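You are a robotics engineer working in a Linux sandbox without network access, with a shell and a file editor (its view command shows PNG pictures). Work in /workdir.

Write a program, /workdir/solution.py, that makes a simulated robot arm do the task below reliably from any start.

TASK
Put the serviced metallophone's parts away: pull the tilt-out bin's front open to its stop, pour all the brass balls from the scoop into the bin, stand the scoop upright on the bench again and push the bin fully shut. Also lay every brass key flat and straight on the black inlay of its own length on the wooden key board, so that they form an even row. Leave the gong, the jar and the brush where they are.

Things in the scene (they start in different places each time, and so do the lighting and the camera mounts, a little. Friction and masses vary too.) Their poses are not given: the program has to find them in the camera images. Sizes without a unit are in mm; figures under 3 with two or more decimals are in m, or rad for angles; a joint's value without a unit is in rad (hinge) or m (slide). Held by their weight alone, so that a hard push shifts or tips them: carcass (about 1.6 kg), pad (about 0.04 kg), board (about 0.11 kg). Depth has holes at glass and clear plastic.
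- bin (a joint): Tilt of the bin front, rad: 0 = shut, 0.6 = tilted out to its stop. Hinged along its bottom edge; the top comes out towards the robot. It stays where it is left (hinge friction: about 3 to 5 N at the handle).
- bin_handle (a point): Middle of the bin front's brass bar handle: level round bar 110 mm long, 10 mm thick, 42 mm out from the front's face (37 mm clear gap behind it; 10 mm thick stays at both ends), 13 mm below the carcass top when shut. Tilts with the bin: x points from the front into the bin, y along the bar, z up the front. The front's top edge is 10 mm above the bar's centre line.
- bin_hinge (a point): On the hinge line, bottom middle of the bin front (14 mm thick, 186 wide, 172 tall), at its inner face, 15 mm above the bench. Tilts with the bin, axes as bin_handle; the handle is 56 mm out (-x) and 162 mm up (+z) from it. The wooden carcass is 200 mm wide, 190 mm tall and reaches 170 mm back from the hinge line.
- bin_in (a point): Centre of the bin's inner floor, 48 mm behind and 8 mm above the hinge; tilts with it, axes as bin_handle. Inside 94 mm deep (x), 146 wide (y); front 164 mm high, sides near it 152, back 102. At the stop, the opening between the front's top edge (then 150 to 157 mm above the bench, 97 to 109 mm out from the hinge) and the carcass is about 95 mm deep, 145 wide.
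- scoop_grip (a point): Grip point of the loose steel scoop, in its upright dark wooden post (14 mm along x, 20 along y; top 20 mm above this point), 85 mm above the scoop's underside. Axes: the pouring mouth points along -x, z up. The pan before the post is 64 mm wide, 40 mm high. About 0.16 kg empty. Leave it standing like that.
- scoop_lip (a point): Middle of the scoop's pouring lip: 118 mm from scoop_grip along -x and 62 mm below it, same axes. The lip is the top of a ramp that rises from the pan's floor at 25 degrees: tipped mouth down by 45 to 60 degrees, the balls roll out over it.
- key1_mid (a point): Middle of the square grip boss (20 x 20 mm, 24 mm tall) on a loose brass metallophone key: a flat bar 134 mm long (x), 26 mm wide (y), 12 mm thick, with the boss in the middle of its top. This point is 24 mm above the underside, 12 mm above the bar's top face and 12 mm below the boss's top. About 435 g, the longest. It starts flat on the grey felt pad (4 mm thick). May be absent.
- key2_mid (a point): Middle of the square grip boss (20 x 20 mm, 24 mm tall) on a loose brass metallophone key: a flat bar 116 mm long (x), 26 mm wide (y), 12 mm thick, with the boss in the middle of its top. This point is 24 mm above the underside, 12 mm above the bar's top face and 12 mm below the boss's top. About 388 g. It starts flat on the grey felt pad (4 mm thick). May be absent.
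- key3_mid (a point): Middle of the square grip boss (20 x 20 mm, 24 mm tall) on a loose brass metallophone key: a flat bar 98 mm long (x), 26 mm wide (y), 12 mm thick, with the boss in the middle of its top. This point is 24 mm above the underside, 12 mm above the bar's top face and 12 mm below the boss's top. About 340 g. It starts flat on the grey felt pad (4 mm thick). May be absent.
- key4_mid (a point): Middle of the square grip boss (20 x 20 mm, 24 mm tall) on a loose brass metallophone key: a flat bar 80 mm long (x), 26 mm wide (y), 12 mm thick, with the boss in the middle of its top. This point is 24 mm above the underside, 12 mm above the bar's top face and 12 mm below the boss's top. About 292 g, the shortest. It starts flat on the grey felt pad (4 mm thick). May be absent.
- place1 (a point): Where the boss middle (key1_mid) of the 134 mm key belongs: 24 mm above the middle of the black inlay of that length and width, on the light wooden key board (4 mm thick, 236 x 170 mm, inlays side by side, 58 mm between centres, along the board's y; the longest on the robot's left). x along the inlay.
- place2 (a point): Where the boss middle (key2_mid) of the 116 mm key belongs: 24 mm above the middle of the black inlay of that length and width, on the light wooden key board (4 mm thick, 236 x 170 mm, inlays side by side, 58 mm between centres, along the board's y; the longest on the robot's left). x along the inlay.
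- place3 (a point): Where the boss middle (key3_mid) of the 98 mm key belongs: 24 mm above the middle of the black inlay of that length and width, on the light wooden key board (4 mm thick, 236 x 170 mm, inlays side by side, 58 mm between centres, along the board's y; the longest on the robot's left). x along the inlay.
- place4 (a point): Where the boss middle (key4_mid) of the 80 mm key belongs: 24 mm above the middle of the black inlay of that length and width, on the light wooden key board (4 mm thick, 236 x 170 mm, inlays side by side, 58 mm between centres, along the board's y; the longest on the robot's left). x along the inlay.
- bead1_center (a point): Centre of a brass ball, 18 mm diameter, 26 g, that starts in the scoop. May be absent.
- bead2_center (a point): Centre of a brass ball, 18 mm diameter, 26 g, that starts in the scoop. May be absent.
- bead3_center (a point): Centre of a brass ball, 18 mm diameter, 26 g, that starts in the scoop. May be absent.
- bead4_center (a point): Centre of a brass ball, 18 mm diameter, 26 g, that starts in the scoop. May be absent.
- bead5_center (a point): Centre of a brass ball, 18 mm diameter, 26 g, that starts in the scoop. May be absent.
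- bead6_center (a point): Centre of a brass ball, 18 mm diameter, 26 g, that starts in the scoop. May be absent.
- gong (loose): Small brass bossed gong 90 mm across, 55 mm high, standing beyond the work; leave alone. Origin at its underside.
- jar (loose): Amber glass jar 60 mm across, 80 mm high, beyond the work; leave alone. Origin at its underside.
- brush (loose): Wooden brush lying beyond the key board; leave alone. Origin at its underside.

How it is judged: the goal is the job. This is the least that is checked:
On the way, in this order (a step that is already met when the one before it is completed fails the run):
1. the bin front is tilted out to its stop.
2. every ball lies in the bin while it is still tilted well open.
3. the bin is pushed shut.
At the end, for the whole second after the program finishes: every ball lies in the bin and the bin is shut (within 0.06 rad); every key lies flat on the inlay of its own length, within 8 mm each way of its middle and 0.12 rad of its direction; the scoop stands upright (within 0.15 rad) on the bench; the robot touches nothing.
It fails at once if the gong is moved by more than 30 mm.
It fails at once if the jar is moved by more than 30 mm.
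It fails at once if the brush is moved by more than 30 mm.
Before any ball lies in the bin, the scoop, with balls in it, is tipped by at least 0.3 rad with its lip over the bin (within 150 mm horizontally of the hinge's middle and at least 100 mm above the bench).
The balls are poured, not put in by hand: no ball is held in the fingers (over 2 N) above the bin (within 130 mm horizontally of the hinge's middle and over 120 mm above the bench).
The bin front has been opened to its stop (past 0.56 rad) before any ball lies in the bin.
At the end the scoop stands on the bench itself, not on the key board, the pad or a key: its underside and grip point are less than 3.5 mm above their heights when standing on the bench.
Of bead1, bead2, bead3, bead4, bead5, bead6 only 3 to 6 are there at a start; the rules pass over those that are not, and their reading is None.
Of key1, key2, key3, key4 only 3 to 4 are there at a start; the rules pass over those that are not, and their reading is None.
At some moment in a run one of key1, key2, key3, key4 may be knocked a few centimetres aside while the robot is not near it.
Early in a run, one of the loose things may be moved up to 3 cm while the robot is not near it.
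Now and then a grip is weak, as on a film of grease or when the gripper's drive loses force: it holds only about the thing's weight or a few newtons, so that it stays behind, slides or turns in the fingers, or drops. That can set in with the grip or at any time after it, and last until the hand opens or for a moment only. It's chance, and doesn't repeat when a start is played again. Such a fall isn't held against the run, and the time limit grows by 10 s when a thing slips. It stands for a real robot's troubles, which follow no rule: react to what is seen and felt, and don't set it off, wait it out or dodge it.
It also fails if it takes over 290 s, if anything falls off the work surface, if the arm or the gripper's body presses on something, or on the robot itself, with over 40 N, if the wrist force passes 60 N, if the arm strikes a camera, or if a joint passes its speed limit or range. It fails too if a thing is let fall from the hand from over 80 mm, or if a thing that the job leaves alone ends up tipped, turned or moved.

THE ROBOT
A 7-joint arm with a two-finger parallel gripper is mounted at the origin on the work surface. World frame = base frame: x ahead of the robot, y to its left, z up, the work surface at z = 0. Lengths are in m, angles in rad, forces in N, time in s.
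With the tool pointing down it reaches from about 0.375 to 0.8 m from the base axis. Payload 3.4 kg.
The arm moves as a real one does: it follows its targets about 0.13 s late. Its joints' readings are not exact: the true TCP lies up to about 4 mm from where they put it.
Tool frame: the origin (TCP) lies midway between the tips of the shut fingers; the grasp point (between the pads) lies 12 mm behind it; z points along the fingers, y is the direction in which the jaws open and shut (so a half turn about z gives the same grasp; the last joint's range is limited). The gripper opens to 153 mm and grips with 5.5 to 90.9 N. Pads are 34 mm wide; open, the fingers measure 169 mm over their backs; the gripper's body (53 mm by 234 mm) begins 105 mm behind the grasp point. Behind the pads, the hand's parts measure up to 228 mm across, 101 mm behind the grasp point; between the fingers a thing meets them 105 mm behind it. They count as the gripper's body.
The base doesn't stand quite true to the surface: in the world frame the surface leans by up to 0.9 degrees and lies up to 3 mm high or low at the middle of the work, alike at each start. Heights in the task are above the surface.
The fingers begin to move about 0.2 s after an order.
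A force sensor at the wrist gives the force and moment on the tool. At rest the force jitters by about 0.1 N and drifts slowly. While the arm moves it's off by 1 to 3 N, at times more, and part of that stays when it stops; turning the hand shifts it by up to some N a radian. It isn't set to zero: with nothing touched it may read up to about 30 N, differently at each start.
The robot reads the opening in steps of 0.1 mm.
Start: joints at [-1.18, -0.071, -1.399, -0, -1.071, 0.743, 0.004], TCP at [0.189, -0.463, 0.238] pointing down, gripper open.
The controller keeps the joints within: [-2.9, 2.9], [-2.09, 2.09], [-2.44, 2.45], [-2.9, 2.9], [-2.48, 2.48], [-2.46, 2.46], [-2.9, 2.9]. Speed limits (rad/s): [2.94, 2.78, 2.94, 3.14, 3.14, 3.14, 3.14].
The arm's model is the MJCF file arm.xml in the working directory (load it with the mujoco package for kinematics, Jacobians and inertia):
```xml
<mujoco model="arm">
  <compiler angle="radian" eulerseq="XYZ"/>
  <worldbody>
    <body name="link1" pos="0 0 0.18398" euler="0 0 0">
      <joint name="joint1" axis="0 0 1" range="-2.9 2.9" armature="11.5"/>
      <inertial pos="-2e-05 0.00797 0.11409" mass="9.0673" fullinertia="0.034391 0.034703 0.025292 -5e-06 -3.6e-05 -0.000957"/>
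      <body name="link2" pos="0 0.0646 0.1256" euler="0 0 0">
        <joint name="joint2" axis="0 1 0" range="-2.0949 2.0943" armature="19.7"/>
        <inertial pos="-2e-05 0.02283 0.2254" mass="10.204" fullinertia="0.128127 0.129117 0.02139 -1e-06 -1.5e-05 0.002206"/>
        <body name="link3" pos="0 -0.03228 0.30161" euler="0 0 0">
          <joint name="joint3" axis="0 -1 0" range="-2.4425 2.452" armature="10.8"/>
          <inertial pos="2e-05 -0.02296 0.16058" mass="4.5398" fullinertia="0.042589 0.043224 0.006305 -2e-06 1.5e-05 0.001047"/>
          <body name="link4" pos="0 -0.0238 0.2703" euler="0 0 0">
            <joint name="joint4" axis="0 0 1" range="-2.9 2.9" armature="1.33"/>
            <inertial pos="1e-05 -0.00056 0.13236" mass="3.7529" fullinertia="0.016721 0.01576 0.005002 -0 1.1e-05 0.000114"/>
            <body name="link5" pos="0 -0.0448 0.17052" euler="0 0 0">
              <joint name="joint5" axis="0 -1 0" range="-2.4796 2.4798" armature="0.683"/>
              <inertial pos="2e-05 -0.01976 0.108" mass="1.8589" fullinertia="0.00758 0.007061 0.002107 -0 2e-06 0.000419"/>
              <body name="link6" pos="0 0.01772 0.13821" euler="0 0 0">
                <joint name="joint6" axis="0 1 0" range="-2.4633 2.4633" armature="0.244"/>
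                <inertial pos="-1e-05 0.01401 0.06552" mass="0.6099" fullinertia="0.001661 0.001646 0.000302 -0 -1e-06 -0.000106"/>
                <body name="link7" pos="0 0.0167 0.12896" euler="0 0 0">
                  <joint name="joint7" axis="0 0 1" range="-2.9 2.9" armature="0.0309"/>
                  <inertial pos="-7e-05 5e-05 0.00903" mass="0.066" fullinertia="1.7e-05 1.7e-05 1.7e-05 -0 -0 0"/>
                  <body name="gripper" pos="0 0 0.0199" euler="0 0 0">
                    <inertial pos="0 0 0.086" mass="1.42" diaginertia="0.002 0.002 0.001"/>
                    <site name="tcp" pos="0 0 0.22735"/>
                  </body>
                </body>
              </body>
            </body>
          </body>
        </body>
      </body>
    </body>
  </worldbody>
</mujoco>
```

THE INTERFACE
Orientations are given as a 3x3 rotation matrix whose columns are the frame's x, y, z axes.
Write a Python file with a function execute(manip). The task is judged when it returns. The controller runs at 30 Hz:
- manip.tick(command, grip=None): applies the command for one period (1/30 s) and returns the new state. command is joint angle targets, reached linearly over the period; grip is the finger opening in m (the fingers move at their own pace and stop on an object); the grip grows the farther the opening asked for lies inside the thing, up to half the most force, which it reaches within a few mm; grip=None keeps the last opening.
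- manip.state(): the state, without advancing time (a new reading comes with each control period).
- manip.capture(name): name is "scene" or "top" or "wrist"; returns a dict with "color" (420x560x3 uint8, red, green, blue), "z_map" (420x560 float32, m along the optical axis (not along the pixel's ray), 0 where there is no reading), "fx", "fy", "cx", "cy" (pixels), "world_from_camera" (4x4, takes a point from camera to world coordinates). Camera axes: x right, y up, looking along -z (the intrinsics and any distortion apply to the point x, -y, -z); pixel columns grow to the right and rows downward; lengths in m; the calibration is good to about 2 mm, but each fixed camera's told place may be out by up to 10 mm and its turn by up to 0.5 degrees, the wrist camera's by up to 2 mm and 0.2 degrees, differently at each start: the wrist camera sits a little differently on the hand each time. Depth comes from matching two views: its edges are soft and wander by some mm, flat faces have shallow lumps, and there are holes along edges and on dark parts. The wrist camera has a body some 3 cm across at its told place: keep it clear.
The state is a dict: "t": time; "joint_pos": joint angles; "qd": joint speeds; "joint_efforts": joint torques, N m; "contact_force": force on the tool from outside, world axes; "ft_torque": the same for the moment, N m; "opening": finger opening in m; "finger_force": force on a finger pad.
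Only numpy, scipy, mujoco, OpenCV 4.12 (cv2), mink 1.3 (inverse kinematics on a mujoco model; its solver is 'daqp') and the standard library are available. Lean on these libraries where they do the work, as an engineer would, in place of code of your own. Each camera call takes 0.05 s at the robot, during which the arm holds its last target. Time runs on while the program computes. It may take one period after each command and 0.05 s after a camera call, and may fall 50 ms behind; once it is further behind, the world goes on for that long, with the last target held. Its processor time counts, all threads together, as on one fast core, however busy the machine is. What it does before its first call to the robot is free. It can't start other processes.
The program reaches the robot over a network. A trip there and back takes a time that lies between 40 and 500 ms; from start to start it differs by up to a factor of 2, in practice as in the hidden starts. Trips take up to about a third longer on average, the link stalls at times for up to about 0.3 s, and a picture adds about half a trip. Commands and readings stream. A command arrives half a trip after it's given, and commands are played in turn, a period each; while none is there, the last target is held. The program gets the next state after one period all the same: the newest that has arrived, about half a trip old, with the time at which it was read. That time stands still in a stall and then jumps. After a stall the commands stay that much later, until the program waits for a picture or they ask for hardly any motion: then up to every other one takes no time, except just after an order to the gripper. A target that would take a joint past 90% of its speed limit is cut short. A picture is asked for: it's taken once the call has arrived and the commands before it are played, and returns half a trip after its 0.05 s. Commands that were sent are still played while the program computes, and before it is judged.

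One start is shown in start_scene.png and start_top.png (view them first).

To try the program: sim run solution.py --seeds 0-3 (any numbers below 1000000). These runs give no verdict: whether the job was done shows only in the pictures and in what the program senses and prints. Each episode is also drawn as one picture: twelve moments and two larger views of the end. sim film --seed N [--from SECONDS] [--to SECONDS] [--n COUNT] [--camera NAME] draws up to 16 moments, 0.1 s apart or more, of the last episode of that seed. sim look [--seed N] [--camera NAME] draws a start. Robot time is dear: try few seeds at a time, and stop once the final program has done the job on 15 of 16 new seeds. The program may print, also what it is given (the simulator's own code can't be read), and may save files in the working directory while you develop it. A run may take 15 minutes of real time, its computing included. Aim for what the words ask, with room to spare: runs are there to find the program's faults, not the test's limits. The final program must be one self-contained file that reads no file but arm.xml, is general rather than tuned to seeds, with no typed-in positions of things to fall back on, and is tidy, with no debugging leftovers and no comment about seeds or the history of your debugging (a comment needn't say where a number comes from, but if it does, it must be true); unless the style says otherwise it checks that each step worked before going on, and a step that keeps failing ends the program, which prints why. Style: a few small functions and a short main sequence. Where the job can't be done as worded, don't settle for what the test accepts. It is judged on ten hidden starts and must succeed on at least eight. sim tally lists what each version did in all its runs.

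View /workdir/start_scene.png

View /workdir/start_top.png

```bash
cd /workdir; ls -la; cat arm.xml | head -5; sim --help; sim run --help; sim film --help; sim look --help; nproc; python -V
```

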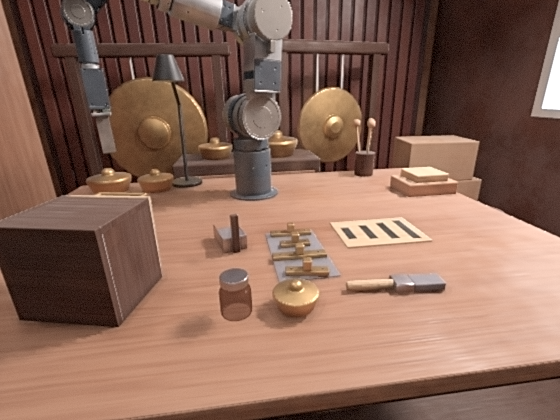

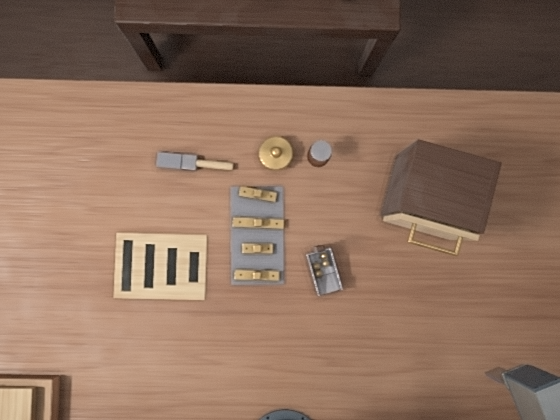

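```text
total 632
drwxr-xr-x  3 agent agent   4096 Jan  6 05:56 .
drwxr-xr-x 23 root  root    4096 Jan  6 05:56 ..
-rw-r--r--  1 agent agent   2423 Jan  1  1970 arm.xml
drwxr-xr-x  2 agent agent   4096 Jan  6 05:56 pics
-rw-r--r--  1 agent agent 342248 Jan  1  1970 start_scene.png
-rw-r--r--  1 agent agent 282802 Jan  1  1970 start_top.png
<mujoco model="arm">
  <compiler angle="radian" eulerseq="XYZ"/>
  <worldbody>
    <body name="link1" pos="0 0 0.18398" euler="0 0 0">
      <joint name="joint1" axis="0 0 1" range="-2.9 2.9" armature="11.5"/>
usage: sim [-h] {run,look,film,tally} ...

positional arguments:
  {run,look,film,tally}

options:
  -h, --help            show this help message and exit
usage: sim run [-h] [--seeds SEEDS] [--film] program

positional arguments:
  program

options:
  -h, --help     show this help message and exit
  --seeds SEEDS
  --film
usage: sim film [-h] [--seed SEED] [--from START] [--to STOP] [--n N]
                [--camera CAMERA]

options:
  -h, --help       show this help message and exit
  --seed SEED
  --from START
  --to STOP
  --n N
  --camera CAMERA
usage: sim look [-h] [--seed SEED] [--camera CAMERA]

options:
  -h, --help       show this help message and exit
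  --seed SEED
  --camera CAMERA
4
Python 3.13.15
```

```bash
cd /workdir; for s in 1 2 3 4 5 6; do sim look --seed $s --camera top; done; sim look --seed 1 --camera wrist; ls pics; sim tally
```

```text
picture: /workdir/pics/look_1.png
picture: /workdir/pics/look_2.png
picture: /workdir/pics/look_3.png
picture: /workdir/pics/look_4.png
picture: /workdir/pics/look_5.png
picture: /workdir/pics/look_6.png
picture: /workdir/pics/look_7.png
look_1.png
look_2.png
look_3.png
look_4.png
look_5.png
look_6.png
look_7.png
no runs yet
```

```bash
cd /workdir; python -c "
import cv2,numpy as np
I=[cv2.imread(f'pics/look_{i}.png') for i in range(1,8)]
print([i.shape for i in I])
I=[cv2.resize(i,(560,420)) for i in I]
I+= [I[0]*0]*2
cv2.imwrite('m.png',np.vstack([np.hstack(I[k:k+3]) for k in (0,3,6)]))"
```

View /workdir/m.png

```text
[(420, 560, 3), (420, 560, 3), (420, 560, 3), (420, 560, 3), (420, 560, 3), (420, 560, 3), (420, 560, 3)]
```

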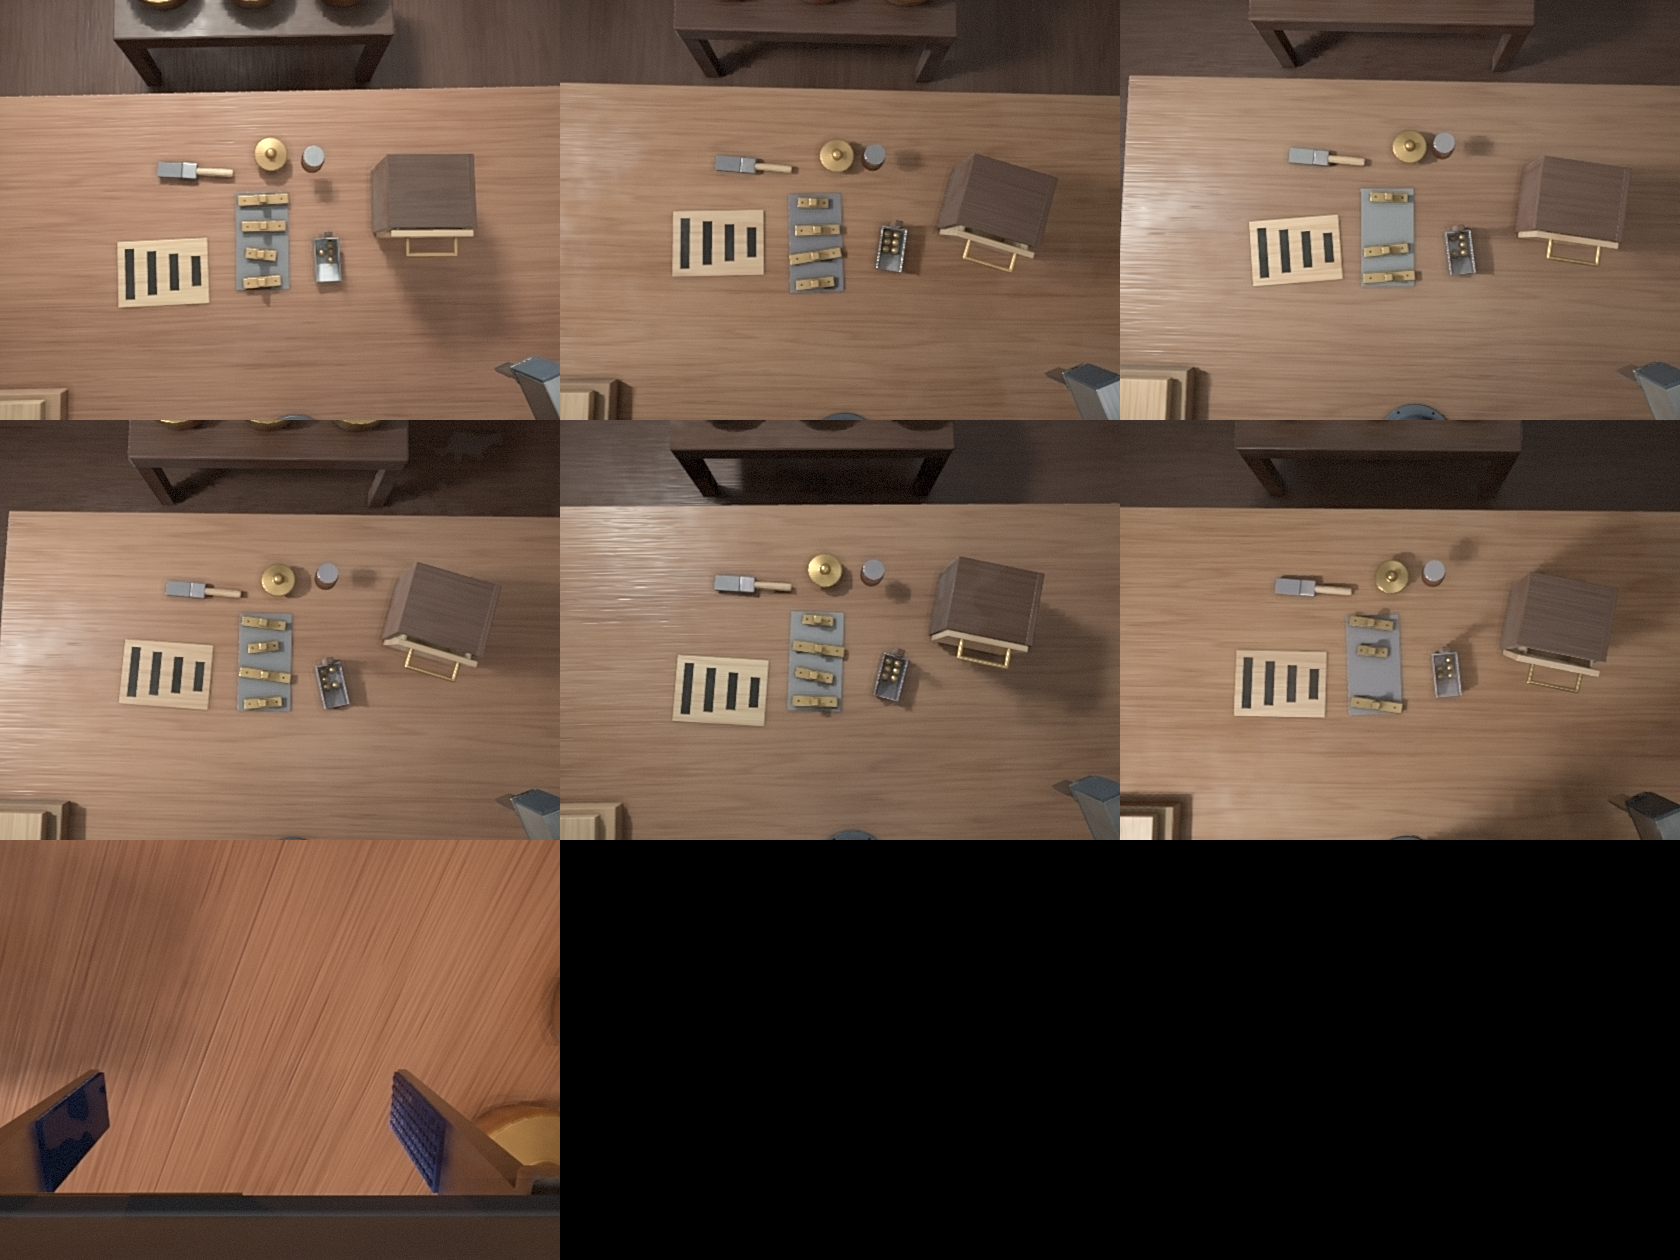

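```bash
cd /workdir; mkdir -p data; cat > probe0.py <<'E'
import numpy as np, pickle, mujoco
def execute(manip):
    s=manip.state(); print(s)
    out={n:manip.capture(n) for n in ("top","scene","wrist")}
    out['s']=s
    for n in ("top","scene","wrist"):
        print(n,{k:v for k,v in out[n].items() if k not in('color','z_map')}, manip.state()['t'])
    q=np.array(s['joint_pos'])
    for i in range(50):
        s=manip.tick(q,0.0 if i<25 else None)
        if i%3==0: print(round(s['t'],3),s['opening'],s['finger_force'],s['contact_force'])
    out['wrist2']=manip.capture('wrist')
    pickle.dump(out,open('data/p0.pkl','wb'))
E
sim run probe0.py --seeds 0
```

```text
seed 0: ran (3.63 s)
  peaks (forces smoothed over 0.04 s; joint_speed as a share of its limit): {'wrist_N': 0.05, 'joint_speed': 0.0}
  printed:
    {'t': 0.0, 'joint_pos': array([-1.18031234e+00, -7.04866198e-02, -1.39950400e+00,  8.50179179e-05,
           -1.07123890e+00,  7.42752249e-01,  3.72111494e-03]), 'qd': array([-2.68168994e-03, -1.14312917e-03, -2.20924850e-03, -6.18426859e-05,
            1.57351768e-03,  4.40814769e-03,  5.26522914e-04]), 'joint_efforts': array([ 7.07587307e-02, -3.72289970e+01,  4.12338956e+01, -1.81336235e+00,
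            3.19666506e+00,  5.13666224e-02,  1.77668878e-02]), 'contact_force': array([  4.55129874,   8.70179013, -14.57257598]), 'ft_torque': array([ 0.30618676, -0.30003294, -0.08581261]), 'finger_force': 0.0, 'opening': 0.15284999999999999}
    top {'fx': 484.7371458008477, 'fy': 484.7371458008477, 'cx': 276.9402826013155, 'cy': 217.26281450002918, 'world_from_camera': array([[-0.010196  ,  0.99659828, -0.08177962,  0.50490225],
           [-0.99992587, -0.00961722,  0.00746816,  0.03878733],
           [ 0.00665626,  0.08184971,  0.99662246,  1.26496152],
           [ 0.        ,  0.        ,  0.        ,  1.        ]])} 0.4417
    scene {'fx': 317.94464954934165, 'fy': 317.94464954934165, 'cx': 278.7603878893917, 'cy': 211.79107222509944, 'world_from_camera': array([[ 0.13153761, -0.391263  ,  0.91082991,  1.24883042],
           [ 0.9913044 ,  0.04851676, -0.12231811, -0.04643426],
           [ 0.00366804,  0.91899912,  0.39424251,  0.4115164 ],
           [ 0.        ,  0.        ,  0.        ,  1.        ]])} 0.4417
    wrist {'fx': 408.49304194181053, 'fy': 408.49304194181053, 'cx': 269.16235354775927, 'cy': 205.70902448144295, 'world_from_camera': array([[-9.26768531e-01,  3.63304097e-01,  9.54474855e-02,
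             2.10972825e-01],
           [-3.75632873e-01, -8.96224720e-01, -2.35968635e-01,
            -5.43936637e-01],
           [-1.85976141e-04, -2.54541519e-01,  9.67061829e-01,
             4.44678735e-01],
           [ 0.00000000e+00,  0.00000000e+00,  0.00000000e+00,
             1.00000000e+00]])} 0.4417
    0.475 0.15284999999999999 0.0 [  4.57432034   8.61064397 -14.77446388]
    0.583 0.15284999999999999 0.0 [  4.50022999   8.790278   -14.73236315]
    0.692 0.15284999999999999 0.0 [  4.42165443   8.6929029  -14.49544316]
    0.783 0.14534999999999998 0.0 [  4.42344731   8.85052451 -14.634329  ]
    0.875 0.12705 0.0 [  4.59708745   8.83876063 -14.55499897]
    0.983 0.10335 0.0 [  4.558819     8.71649779 -14.54370457]
    1.083 0.08114999999999999 0.0 [  4.56423237   8.63374913 -14.64588781]
    1.183 0.058949999999999995 0.0 [  4.61591312   8.58425808 -14.70433987]
    1.292 0.034949999999999995 0.0 [  4.60753002   8.59763772 -14.66346901]
    1.383 0.014549999999999999 0.0 [  4.47953353   8.63658289 -14.60714756]
    1.492 0.0016499999999999998 0.0 [  4.53122743   8.64285338 -14.69942869]
    1.592 0.00045 0.0 [  4.60780494   8.65662256 -14.52273992]
    1.683 0.00045 0.0 [  4.49842524   8.88057001 -14.62005345]
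    1.783 0.00045 0.0 [  4.27011903   8.69815159 -14.69106243]
    1.883 0.00045 0.0 [  4.69817175   8.6898816  -14.57432049]
    1.983 0.00045 0.0 [  4.63850838   8.57802451 -14.67702844]
    2.083 0.00045 0.0 [  4.56638803   8.55057685 -14.4926575 ]
seed 0 drawn, picture: /workdir/pics/film_1_0.png
1 run
```

```bash
cd /workdir; cat > an0.py <<'E'
import pickle,numpy as np,mujoco,cv2
np.set_printoptions(precision=4,suppress=True)
o=pickle.load(open('data/p0.pkl','rb'))
m=mujoco.MjModel.from_xml_path('arm.xml');d=mujoco.MjData(m)
d.qpos[:]=o['s']['joint_pos'];mujoco.mj_forward(m,d)
T=np.eye(4);T[:3,:3]=d.site_xmat[0].reshape(3,3);T[:3,3]=d.site_xpos[0]
print(T);print(np.linalg.inv(T)@o['wrist']['world_from_camera']); print(d.xpos)
def cloud(c):
    v,u=np.mgrid[:420,:560];z=c['z_map']
    P=np.stack([(u-c['cx'])/c['fx']*z,-(v-c['cy'])/c['fy']*z,-z],-1)
    W=c['world_from_camera'];return P@W[:3,:3].T+W[:3,3]
ims=[]
for n in('top','scene','wrist2'):
    P=cloud(o[n]);h=cv2.applyColorMap(np.clip((P[...,2]+.02)/.12*255,0,255).astype('u1'),cv2.COLORMAP_TURBO);h[o[n]['z_map']==0]=0
    ims.append(np.vstack([o[n]['color'][...,::-1],h]))
    print(o[n].keys())
cv2.imwrite('m.png',np.hstack(ims))
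E
python an0.py
```

View /workdir/m.png

View /workdir/pics/film_1_0.png

```text
[[-0.3772  0.9261 -0.0005  0.1885]
 [ 0.9261  0.3772  0.0013 -0.4626]
 [ 0.0014  0.0001 -1.      0.2378]
 [ 0.      0.      0.      1.    ]]
[[ 0.0017 -0.9674 -0.2532 -0.0835]
 [-1.     -0.0016 -0.0005 -0.0098]
 [ 0.0001  0.2532 -0.9674 -0.207 ]
 [ 0.      0.      0.      1.    ]]
[[ 0.      0.      0.    ]
 [ 0.      0.      0.184 ]
 [ 0.0597  0.0246  0.3096]
 [ 0.0218  0.0319  0.6104]
 [ 0.0997 -0.2198  0.6752]
 [ 0.1213 -0.3899  0.716 ]
 [ 0.1732 -0.4695  0.614 ]
 [ 0.1886 -0.463   0.4851]
 [ 0.1886 -0.4629  0.4652]]
dict_keys(['color', 'z_map', 'fx', 'fy', 'cx', 'cy', 'world_from_camera'])
dict_keys(['color', 'z_map', 'fx', 'fy', 'cx', 'cy', 'world_from_camera'])
dict_keys(['color', 'z_map', 'fx', 'fy', 'cx', 'cy', 'world_from_camera'])
```

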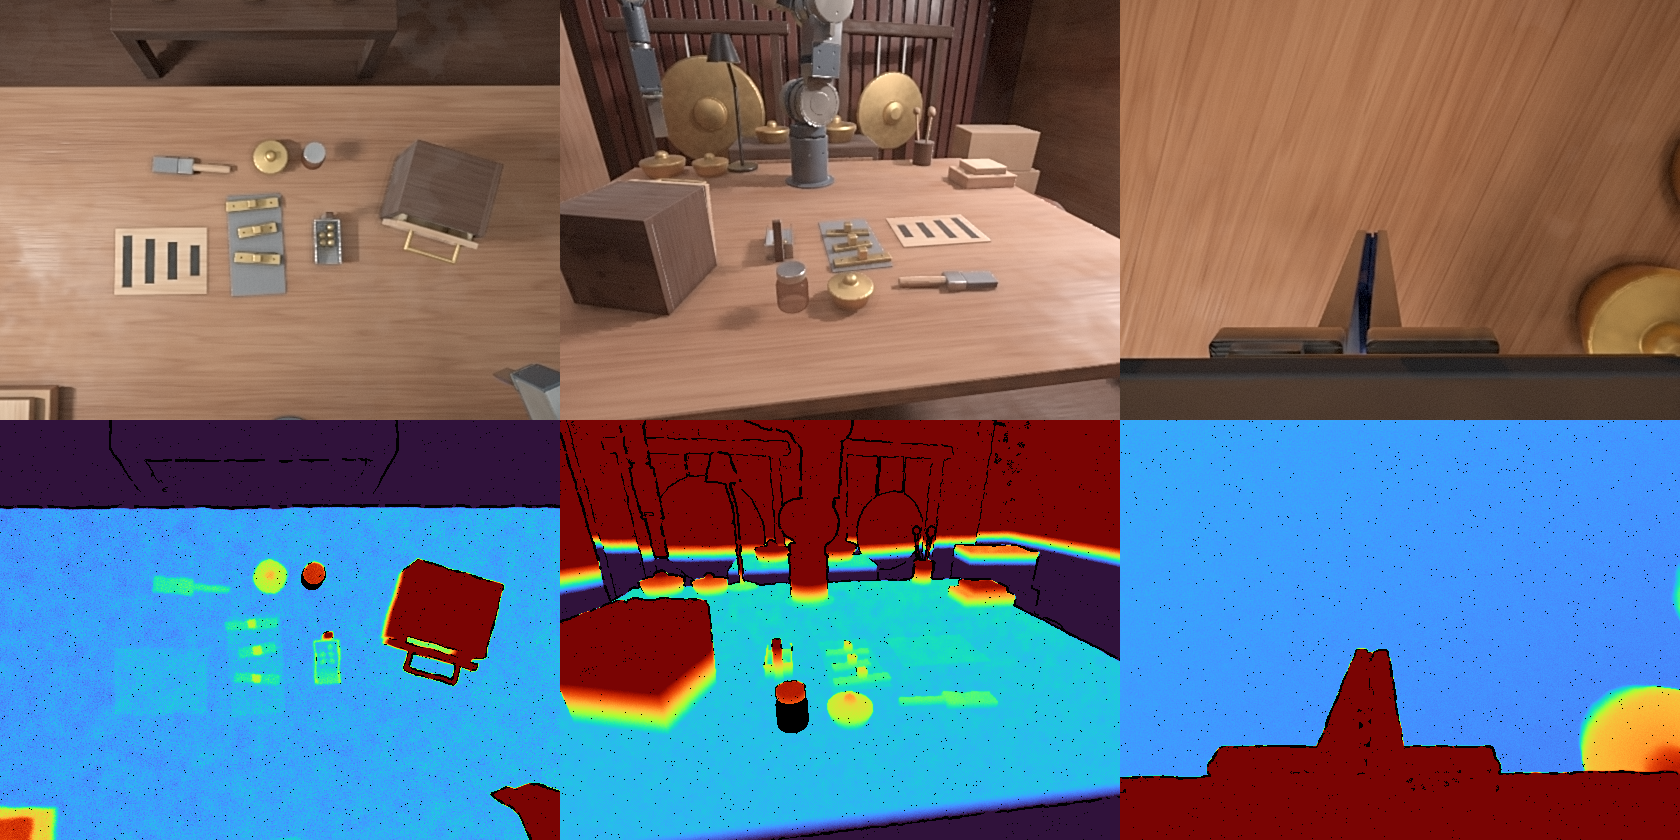

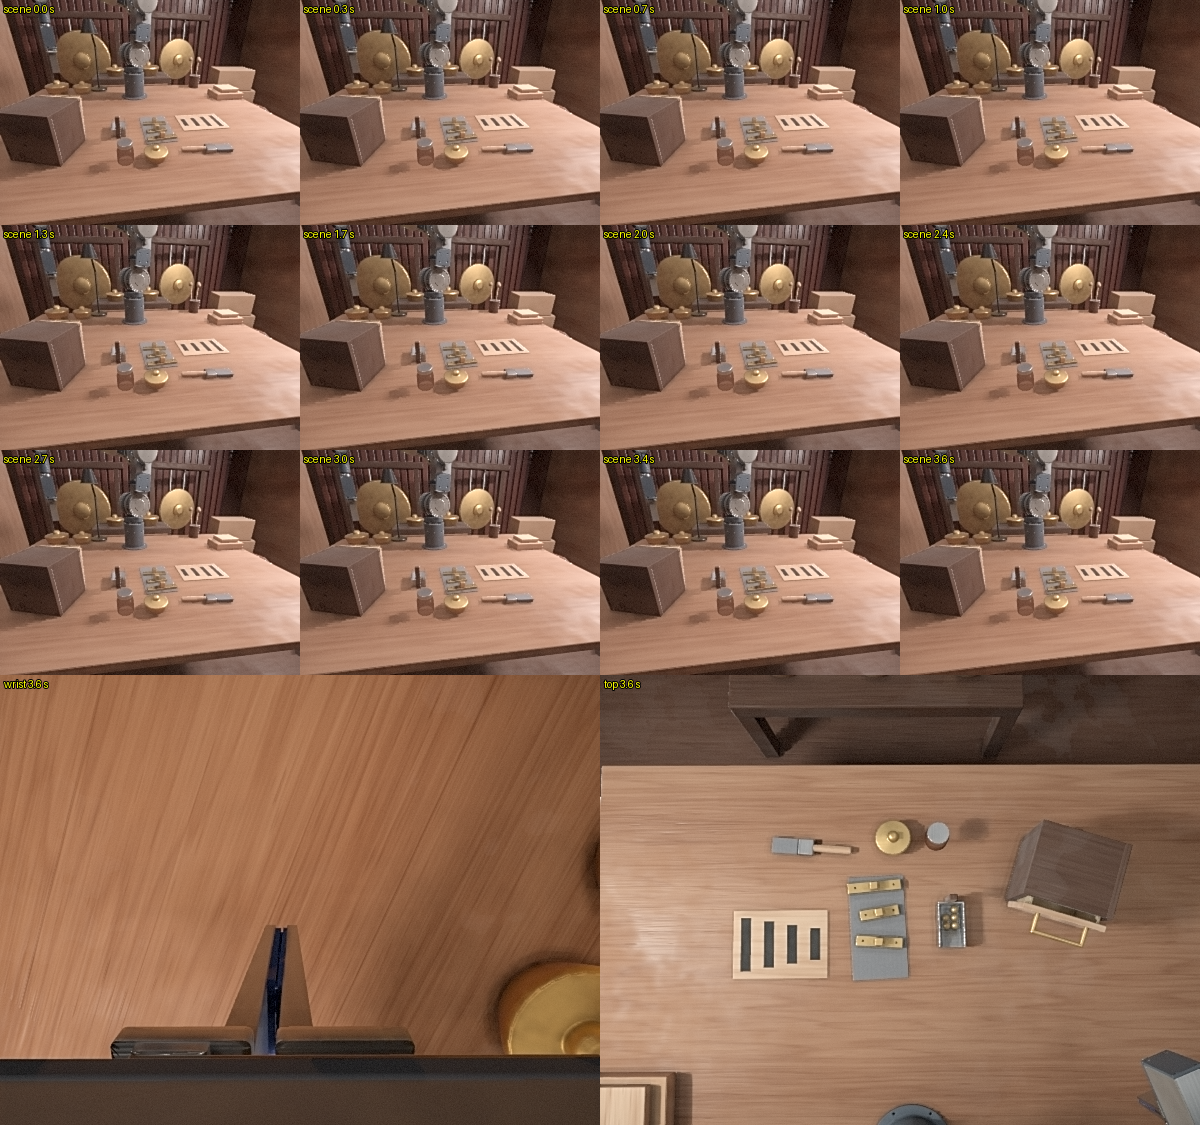

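```bash
cd /workdir; cat > probe1.py <<'E'
import numpy as np, pickle, mujoco, mink, time
from scipy.spatial.transform import Rotation as Rot
class Arm:
    def __init__(s,manip):
        s.m=manip; s.model=mujoco.MjModel.from_xml_path('arm.xml'); s.cfg=mink.Configuration(s.model)
        s.task=mink.FrameTask('tcp','site',1.0,0.3); s.post=mink.PostureTask(s.model,np.array([0,1,1,1,1,1,0])*2e-3)
        s.lim=[mink.ConfigurationLimit(s.model)]
        s.st=manip.state(); s.q=np.array(s.st['joint_pos']); s.post.set_target(s.q); s.cfg.update(s.q)
        s.T=s.cfg.get_transform_frame_to_world('tcp','site').as_matrix()
    def go(s,T):
        s.task.set_target(mink.SE3.from_matrix(T))
        for _ in range(3):
            s.cfg.integrate_inplace(mink.solve_ik(s.cfg,[s.task,s.post],1.0,'daqp',1e-5,limits=s.lim),1.0)
        s.T=T; s.st=s.m.tick(s.cfg.q.copy())
    def move(s,T,v=.3):
        A=s.T; r=Rot.from_matrix(T[:3,:3]@A[:3,:3].T).as_rotvec()
        n=int(30*max(.5,np.linalg.norm(T[:3,3]-A[:3,3])/v,np.linalg.norm(r)/1.))
        for i in range(1,n+1):
            u=i/n;u=u**3*(10-15*u+6*u*u);B=np.eye(4);B[:3,3]=A[:3,3]+u*(T[:3,3]-A[:3,3]);B[:3,:3]=Rot.from_rotvec(r*u).as_matrix()@A[:3,:3];s.go(B)
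        e=[]
        for i in range(15): s.go(T); e.append(np.abs(s.st['joint_pos']-s.cfg.q).max())
        print(np.round(e,4)[::2],s.cfg.q.round(2),s.st['contact_force'].round(1),s.st['t'])
def down(x,y,z,yaw=0):
    T=np.eye(4);T[:3,:3]=Rot.from_euler('z',yaw).as_matrix()@np.diag([-1,1,-1.]);T[:3,3]=x,y,z;return T
def execute(manip):
    a=Arm(manip); out={'top':manip.capture('top')}
    for n,T in dict(bin=down(.52,-.3,.28),bin2=down(.48,-.28,.26,1.3),scoop=down(.52,-.08,.16),scoop2=down(.55,-.08,.14,-1.57),pad=down(.5,.1,.2),pad2=down(.5,.1,.09),board=down(.46,.33,.16)).items():
        if n=='scoop': a.move(down(.5,-.08,.26))
        a.move(T); out[n]=manip.capture('wrist'); out[n]['T']=T
    pickle.dump(out,open('data/p1_%d.pkl'%int(abs(out['top']['world_from_camera'][0,3])*1e5),'wb'))
E
sim run probe1.py --seeds 1-3; ls data
```

```text
seed 1: ran (15.07 s)
  peaks (forces smoothed over 0.04 s; joint_speed as a share of its limit): {'wrist_N': 3.71, 'joint_speed': 0.74}
  printed:
    [0.0147 0.0061 0.0038 0.0023 0.0028 0.0028 0.0027 0.0023] [-0.52  0.23 -1.04 -0.   -0.93  0.95 -0.52] [ 1.4 -7.6 -3.8] 1.8333
    [0.0283 0.0119 0.0046 0.0015 0.0007 0.0007 0.0007 0.0005] [-0.52  0.09 -1.21 -0.   -1.    0.85 -1.82] [ 1.1 -7.  -4. ] 3.7583
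    [0.0337 0.0142 0.0056 0.0025 0.001  0.0005 0.0005 0.0004] [-0.15 -0.05 -1.34 -0.   -1.07  0.79 -0.15] [ 1.5 -7.7 -3.7] 5.6833
    [0.0248 0.0094 0.005  0.0018 0.0028 0.005  0.0049 0.0039] [-0.15  0.01 -1.48  0.   -1.    0.65 -0.15] [ 1.5 -7.6 -3.7] 6.6833
    [0.0188 0.0077 0.003  0.0011 0.0005 0.0004 0.0003 0.0002] [-0.14  0.1  -1.43  0.   -0.96  0.65  1.43] [ 0.9 -8.3 -3.6] 8.875
    [0.013  0.006  0.0021 0.0008 0.0004 0.0003 0.0003 0.0002] [ 0.2  -0.04 -1.45  0.   -1.04  0.69  0.2 ] [ 1.8 -7.7 -3.8] 11.075
    [0.0268 0.0108 0.0054 0.0022 0.0037 0.0062 0.0059 0.0042] [ 0.2  -0.   -1.63  0.   -0.98  0.53  0.2 ] [ 1.6 -7.3 -3.7] 12.2
    [0.0283 0.0122 0.0043 0.0017 0.0039 0.0046 0.0041 0.0033] [ 0.63  0.13 -1.37  0.   -0.95  0.69  0.63] [ 1.9 -7.5 -3.8] 13.625
seed 2: ran (15.33 s)
  peaks (forces smoothed over 0.04 s; joint_speed as a share of its limit): {'wrist_N': 3.64, 'joint_speed': 0.73}
  printed:
    [0.0181 0.0086 0.0031 0.0023 0.0029 0.0029 0.0029 0.0025] [-0.52  0.23 -1.04 -0.   -0.93  0.95 -0.52] [ -0.7  -3.  -12.7] 1.9417
    [0.0345 0.0133 0.0059 0.0022 0.0007 0.0007 0.0007 0.0006] [-0.52  0.09 -1.21 -0.   -1.    0.85 -1.82] [ -0.4  -3.  -12.2] 3.8917
    [0.139  0.0833 0.0371 0.0177 0.0063 0.0024 0.0009 0.0005] [-0.15 -0.05 -1.34 -0.   -1.07  0.79 -0.15] [ -0.3  -3.2 -12.3] 5.825
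    [0.0263 0.0113 0.0051 0.0027 0.002  0.0045 0.0047 0.0038] [-0.15  0.01 -1.48  0.   -1.    0.65 -0.15] [  0.1  -2.9 -12.3] 6.8417
    [0.023  0.0097 0.0038 0.0016 0.0006 0.0004 0.0003 0.0002] [-0.14  0.1  -1.43  0.   -0.96  0.65  1.43] [ -0.3  -3.5 -12.5] 9.0583
    [0.0535 0.0258 0.0116 0.0047 0.002  0.0006 0.0004 0.0004] [ 0.2  -0.04 -1.45  0.   -1.04  0.69  0.2 ] [ -0.2  -3.2 -12.5] 11.2583
    [0.0322 0.0146 0.0065 0.003  0.0023 0.0059 0.0061 0.0049] [ 0.2  -0.   -1.63  0.   -0.98  0.53  0.2 ] [ -0.2  -3.  -12.3] 12.4167
    [0.0311 0.0136 0.0054 0.0021 0.0033 0.0046 0.0043 0.0035] [ 0.63  0.13 -1.37  0.   -0.95  0.69  0.63] [ -0.1  -3.1 -13. ] 13.8667
seed 3: ran (15.29 s)
  peaks (forces smoothed over 0.04 s; joint_speed as a share of its limit): {'wrist_N': 3.5, 'joint_speed': 0.74}
  printed:
    [0.0219 0.0077 0.0031 0.0022 0.0029 0.0029 0.0029 0.0026] [-0.52  0.23 -1.04 -0.   -0.93  0.95 -0.52] [ 3.5 -0.3  0.1] 1.8333
    [0.0379 0.0133 0.0052 0.002  0.0008 0.0007 0.0007 0.0005] [-0.52  0.09 -1.21 -0.   -1.    0.85 -1.82] [ 3.9 -0.3  0.1] 3.7917
    [0.0411 0.0177 0.0071 0.0031 0.0012 0.0005 0.0005 0.0005] [-0.15 -0.05 -1.34 -0.   -1.07  0.79 -0.15] [ 4.  -0.3  0.3] 5.7333
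    [0.0274 0.0118 0.005  0.0028 0.0018 0.0045 0.005  0.004 ] [-0.15  0.01 -1.48  0.   -1.    0.65 -0.15] [4.1 0.2 0.4] 6.7417
    [0.0402 0.0208 0.0077 0.003  0.0011 0.0005 0.0004 0.0003] [-0.14  0.1  -1.43  0.   -0.96  0.65  1.43] [3.8 0.  0.2] 8.95
    [0.0177 0.0075 0.003  0.0012 0.0004 0.0004 0.0004 0.0002] [ 0.2  -0.04 -1.45  0.   -1.04  0.69  0.2 ] [4.  0.1 0.3] 11.1833
    [0.0318 0.0144 0.0071 0.0028 0.0016 0.0054 0.006  0.0047] [ 0.2  -0.   -1.63  0.   -0.98  0.53  0.2 ] [ 3.9 -0.2  0.3] 12.3667
    [0.0436 0.0184 0.0085 0.0033 0.002  0.0041 0.0043 0.0038] [ 0.63  0.13 -1.37  0.   -0.95  0.69  0.63] [ 4.  -0.4  0.3] 13.8167
seed 1 drawn, picture: /workdir/pics/film_4_1.png
seed 2 drawn, picture: /workdir/pics/film_4_2.png
seed 3 drawn, picture: /workdir/pics/film_4_3.png
3 run
p0.pkl
p1_48243.pkl
p1_49736.pkl
p1_50993.pkl
```

```bash
cd /workdir; cat > an1.py <<'E'
import pickle,numpy as np,cv2,glob,sys
def cloud(c):
    v,u=np.mgrid[:420,:560];z=c['z_map']
    P=np.stack([(u-c['cx'])/c['fx']*z,-(v-c['cy'])/c['fy']*z,-z],-1)
    W=c['world_from_camera'];return P@W[:3,:3].T+W[:3,3]
o=pickle.load(open(sorted(glob.glob('data/p1*'))[0],'rb'))
for f,names in (('m.png',('bin','bin2','scoop')),('m2.png',('scoop2','pad','board'))):
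  ims=[]
  for n in names:
    P=cloud(o[n]);r={'b':.22,'s':.12,'p':.05}[n[0]] if n!='board' else .02
    h=cv2.applyColorMap(np.clip((P[...,2]+.005)/r*255,0,255).astype('u1'),cv2.COLORMAP_TURBO);h[o[n]['z_map']==0]=0
    ims.append(np.vstack([o[n]['color'][...,::-1],h]))
  cv2.imwrite(f,np.hstack(ims))
E
python an1.py
```

View /workdir/m.png

View /workdir/m2.png

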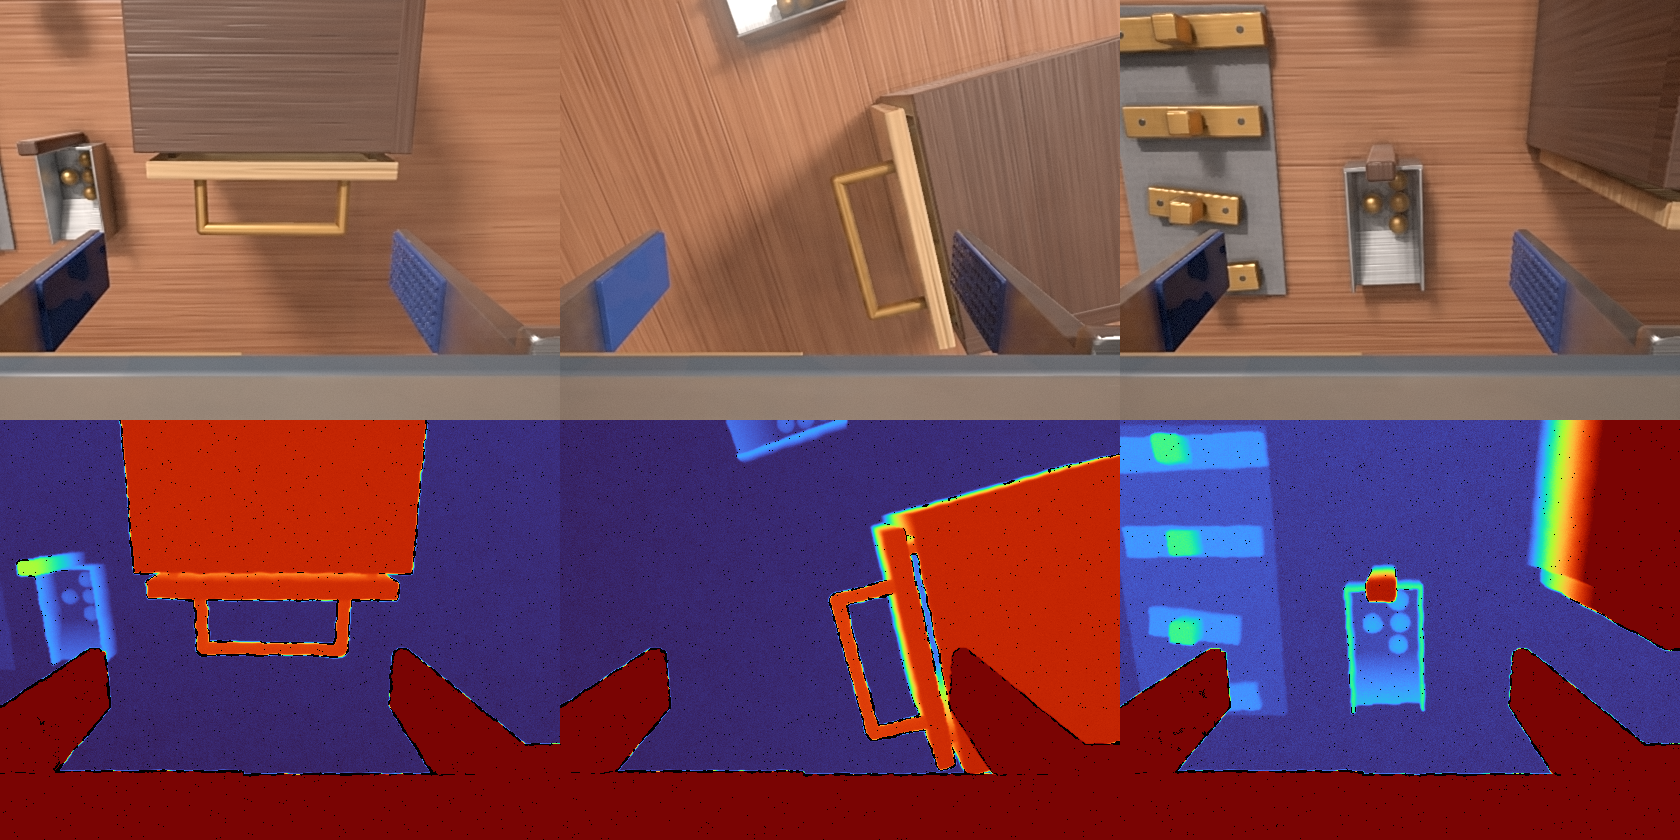

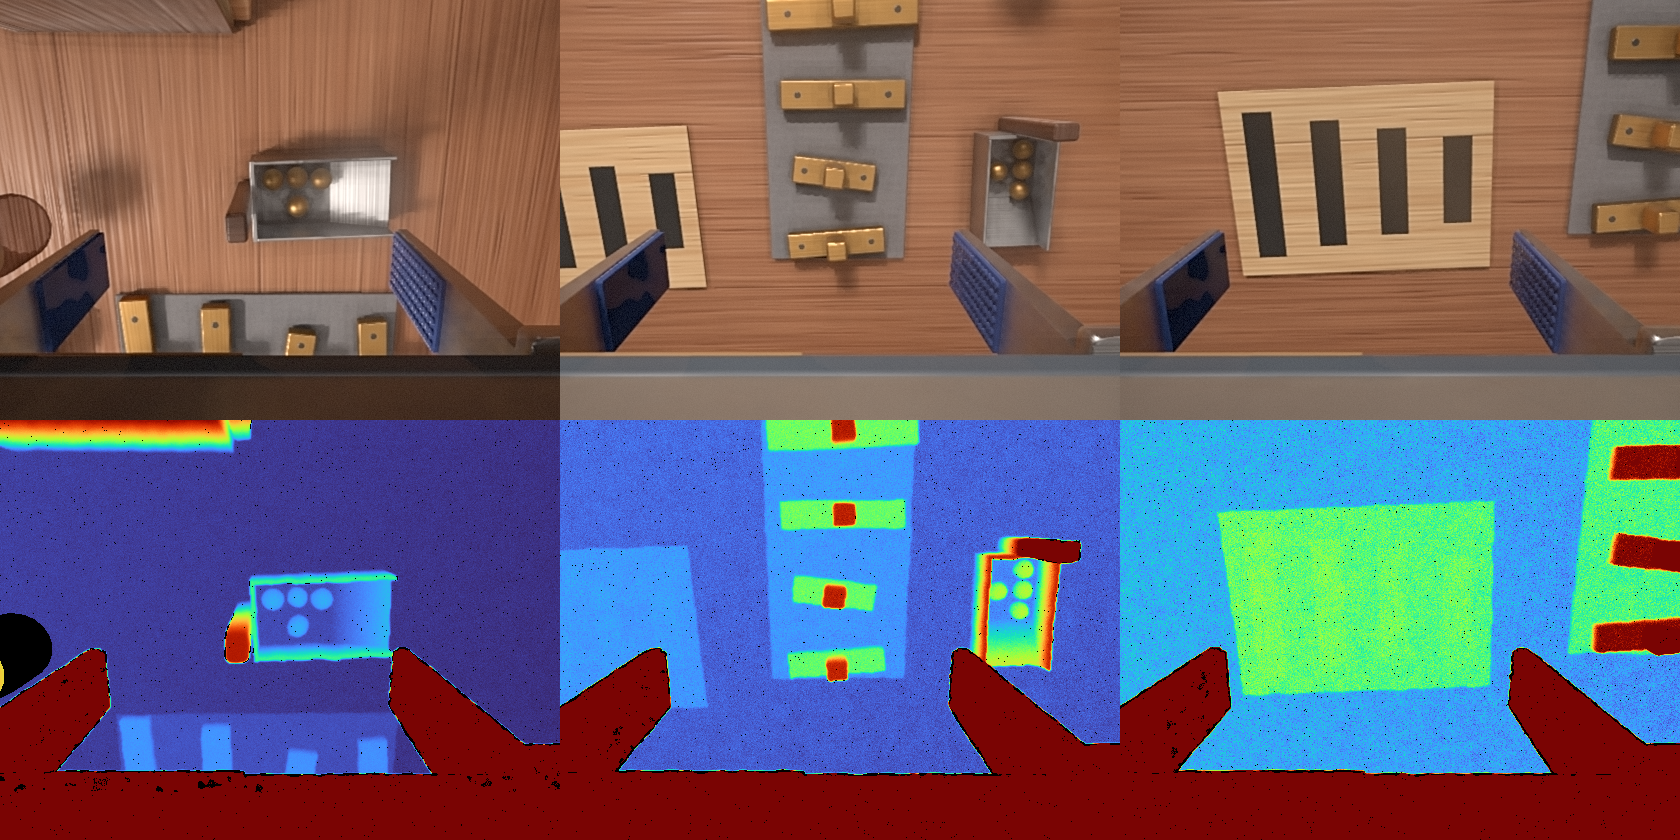

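```bash
cd /workdir; cat > an2.py <<'E'
import pickle,numpy as np,cv2,glob
exec(open('an1.py').read().split('o=pickle')[0])
o=pickle.load(open(sorted(glob.glob('data/p1*'))[0],'rb'))
def plot(ps,c,s=3500):
    im=np.full((600,800,3),255,'u1')
    for k in range(-30,30):
        cv2.line(im,(int(400+k*s*.01),0),(int(400+k*s*.01),600),(220,220,220) if k else (0,0,0));cv2.line(im,(0,int(300+k*s*.01)),(800,int(300+k*s*.01)),(220,220,220) if k else (0,0,0))
    for p,col in zip(ps,[(255,0,0),(0,0,255),(0,160,0)]):
        q=((p-c)*[s,-s]+[400,300]).astype(int);q=q[(q>=0).all(1)&(q<[800,600]).all(1)];im[q[:,1],q[:,0]]=col
    return im
Ps=[cloud(o[n]).reshape(-1,3) for n in('scoop','scoop2','pad')]
post=[np.median(P[(abs(P[:,2]-.105)<.004)&(abs(P[:,1]+.08)<.06)&(P[:,0]>.5)&(P[:,0]<.65)],0) for P in Ps];print(post)
c=post[0]
Ps=[P[(abs(P[:,1]-c[1])<.05)&(P[:,2]<.12)] for P in Ps]
a=plot([P[:,[0,2]] for P in Ps],[c[0]-.05,.05],5000)
b=plot([P[(P[:,2]>.025)][:,:2] for P in Ps],[c[0]-.05,c[1]],5000)
e=plot([P[abs(P[:,0]-c[0]+.06)<.02][:,1:] for P in Ps],[c[1],.05],5000)
Ps=[cloud(o[n]).reshape(-1,3) for n in('bin','bin2')]
d=plot([P[abs(P[:,1]+.29)<.03][:,[0,2]] for P in Ps],[.55,.18],5000)
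cv2.imwrite('m.png',np.vstack([np.hstack([a,b]),np.hstack([e,d])]))
E
python an2.py
cat > ik.py <<'E'
exec(open('probe1.py').read())
class M:
    def __init__(s): s.q=np.array([-1.18,-0.071,-1.399,0,-1.071,0.743,0.004])
    def state(s): return dict(joint_pos=s.q,contact_force=np.zeros(3),t=0)
    def tick(s,q): s.v=max(getattr(s,'v',0),abs(q-s.q).max()*30); s.q=q; return s.state()
def pose(x=0,y=0,z=0,yaw=0,pitch=0):
    T=np.eye(4);T[:3,:3]=Rot.from_euler('ZY',[yaw,pitch]).as_matrix();T[:3,3]=x,y,z;return T
AC=down(0,0,0,-np.pi/2)
for H in (pose(.56,-.3,.015,0),pose(.56,-.34,.015,-.35),pose(.63,-.38,.015,0.05)):
  print('--');m=M();a=Arm(m)
  def mv(T):
    a.move(T);print('   err',np.linalg.norm(a.cfg.get_transform_frame_to_world('tcp','site').as_matrix()-T).round(4),round(m.v,2))
  mv(H@pose(-.056,0,.15)@AC); mv(H@pose(-.138,0,.102,0,-.3)@pose(z=-.012)@AC)
  for tip in (0,.5,.95): mv(H@pose(-.05,.03,.165,np.pi/2,-tip)@pose(.118,0,.035)@AC)
E
python ik.py | sed 's/^\[[^]]*\]//'
```

View /workdir/m.png

```text
[array([ 0.56063634, -0.08476815,  0.10653362]), array([ 0.56068476, -0.08767126,  0.10630769]), array([ 0.5598895 , -0.08127511,  0.10545983])]
--
 [-0.53  0.18 -1.3  -0.   -0.93  0.73  1.04] [0. 0. 0.] 0
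   err 0.0 1.65
 [-0.82 -0.26 -1.87  0.22 -0.99  0.34  0.72] [0. 0. 0.] 0
   err 0.0001 2.15
 [-0.29  0.02 -1.36 -0.   -1.02  0.74 -0.29] [0. 0. 0.] 0
   err 0.0 2.15
 [-0.7   0.32 -1.04  0.43 -0.98  1.09 -0.54] [0. 0. 0.] 0
   err 0.0001 2.15
 [-0.91  0.72 -0.75  0.78 -0.85  1.5  -0.54] [0. 0. 0.] 0
   err 0.0002 2.15
--
 [-0.56  0.23 -1.26 -0.   -0.91  0.75  1.36] [0. 0. 0.] 0
   err 0.0 2.21
 [-0.68 -0.33 -1.93  0.1  -0.98  0.28  1.22] [0. 0. 0.] 0
   err 0.0001 2.5
 [-0.31  0.2  -1.19 -0.   -0.94  0.82  0.04] [0. 0. 0.] 0
   err 0.0 2.5
 [-0.75  0.3  -1.08  0.49 -0.95  0.98 -0.26] [0. 0. 0.] 0
   err 0.0001 2.5
 [-1.02  0.56 -0.95  0.86 -0.92  1.22 -0.38] [0. 0. 0.] 0
   err 0.0001 2.5
--
 [-0.59  0.5  -0.96 -0.   -0.78  0.91  0.94] [0. 0. 0.] 0
   err 0.0001 1.34
 [-0.84  0.09 -1.56  0.24 -0.86  0.45  0.64] [0. 0. 0.] 0
   err 0.0 2.23
 [-0.39  0.27 -1.11 -0.   -0.9   0.86 -0.44] [0. 0. 0.] 0
   err 0.0001 2.23
 [-0.7   0.66 -0.65  0.43 -0.74  1.4  -0.58] [0. 0. 0.] 0
   err 0.0002 2.23
 [-0.85  1.27 -0.04  0.9  -0.33  2.12 -0.37] [0. 0. 0.] 0
   err 0.0103 8.5
```

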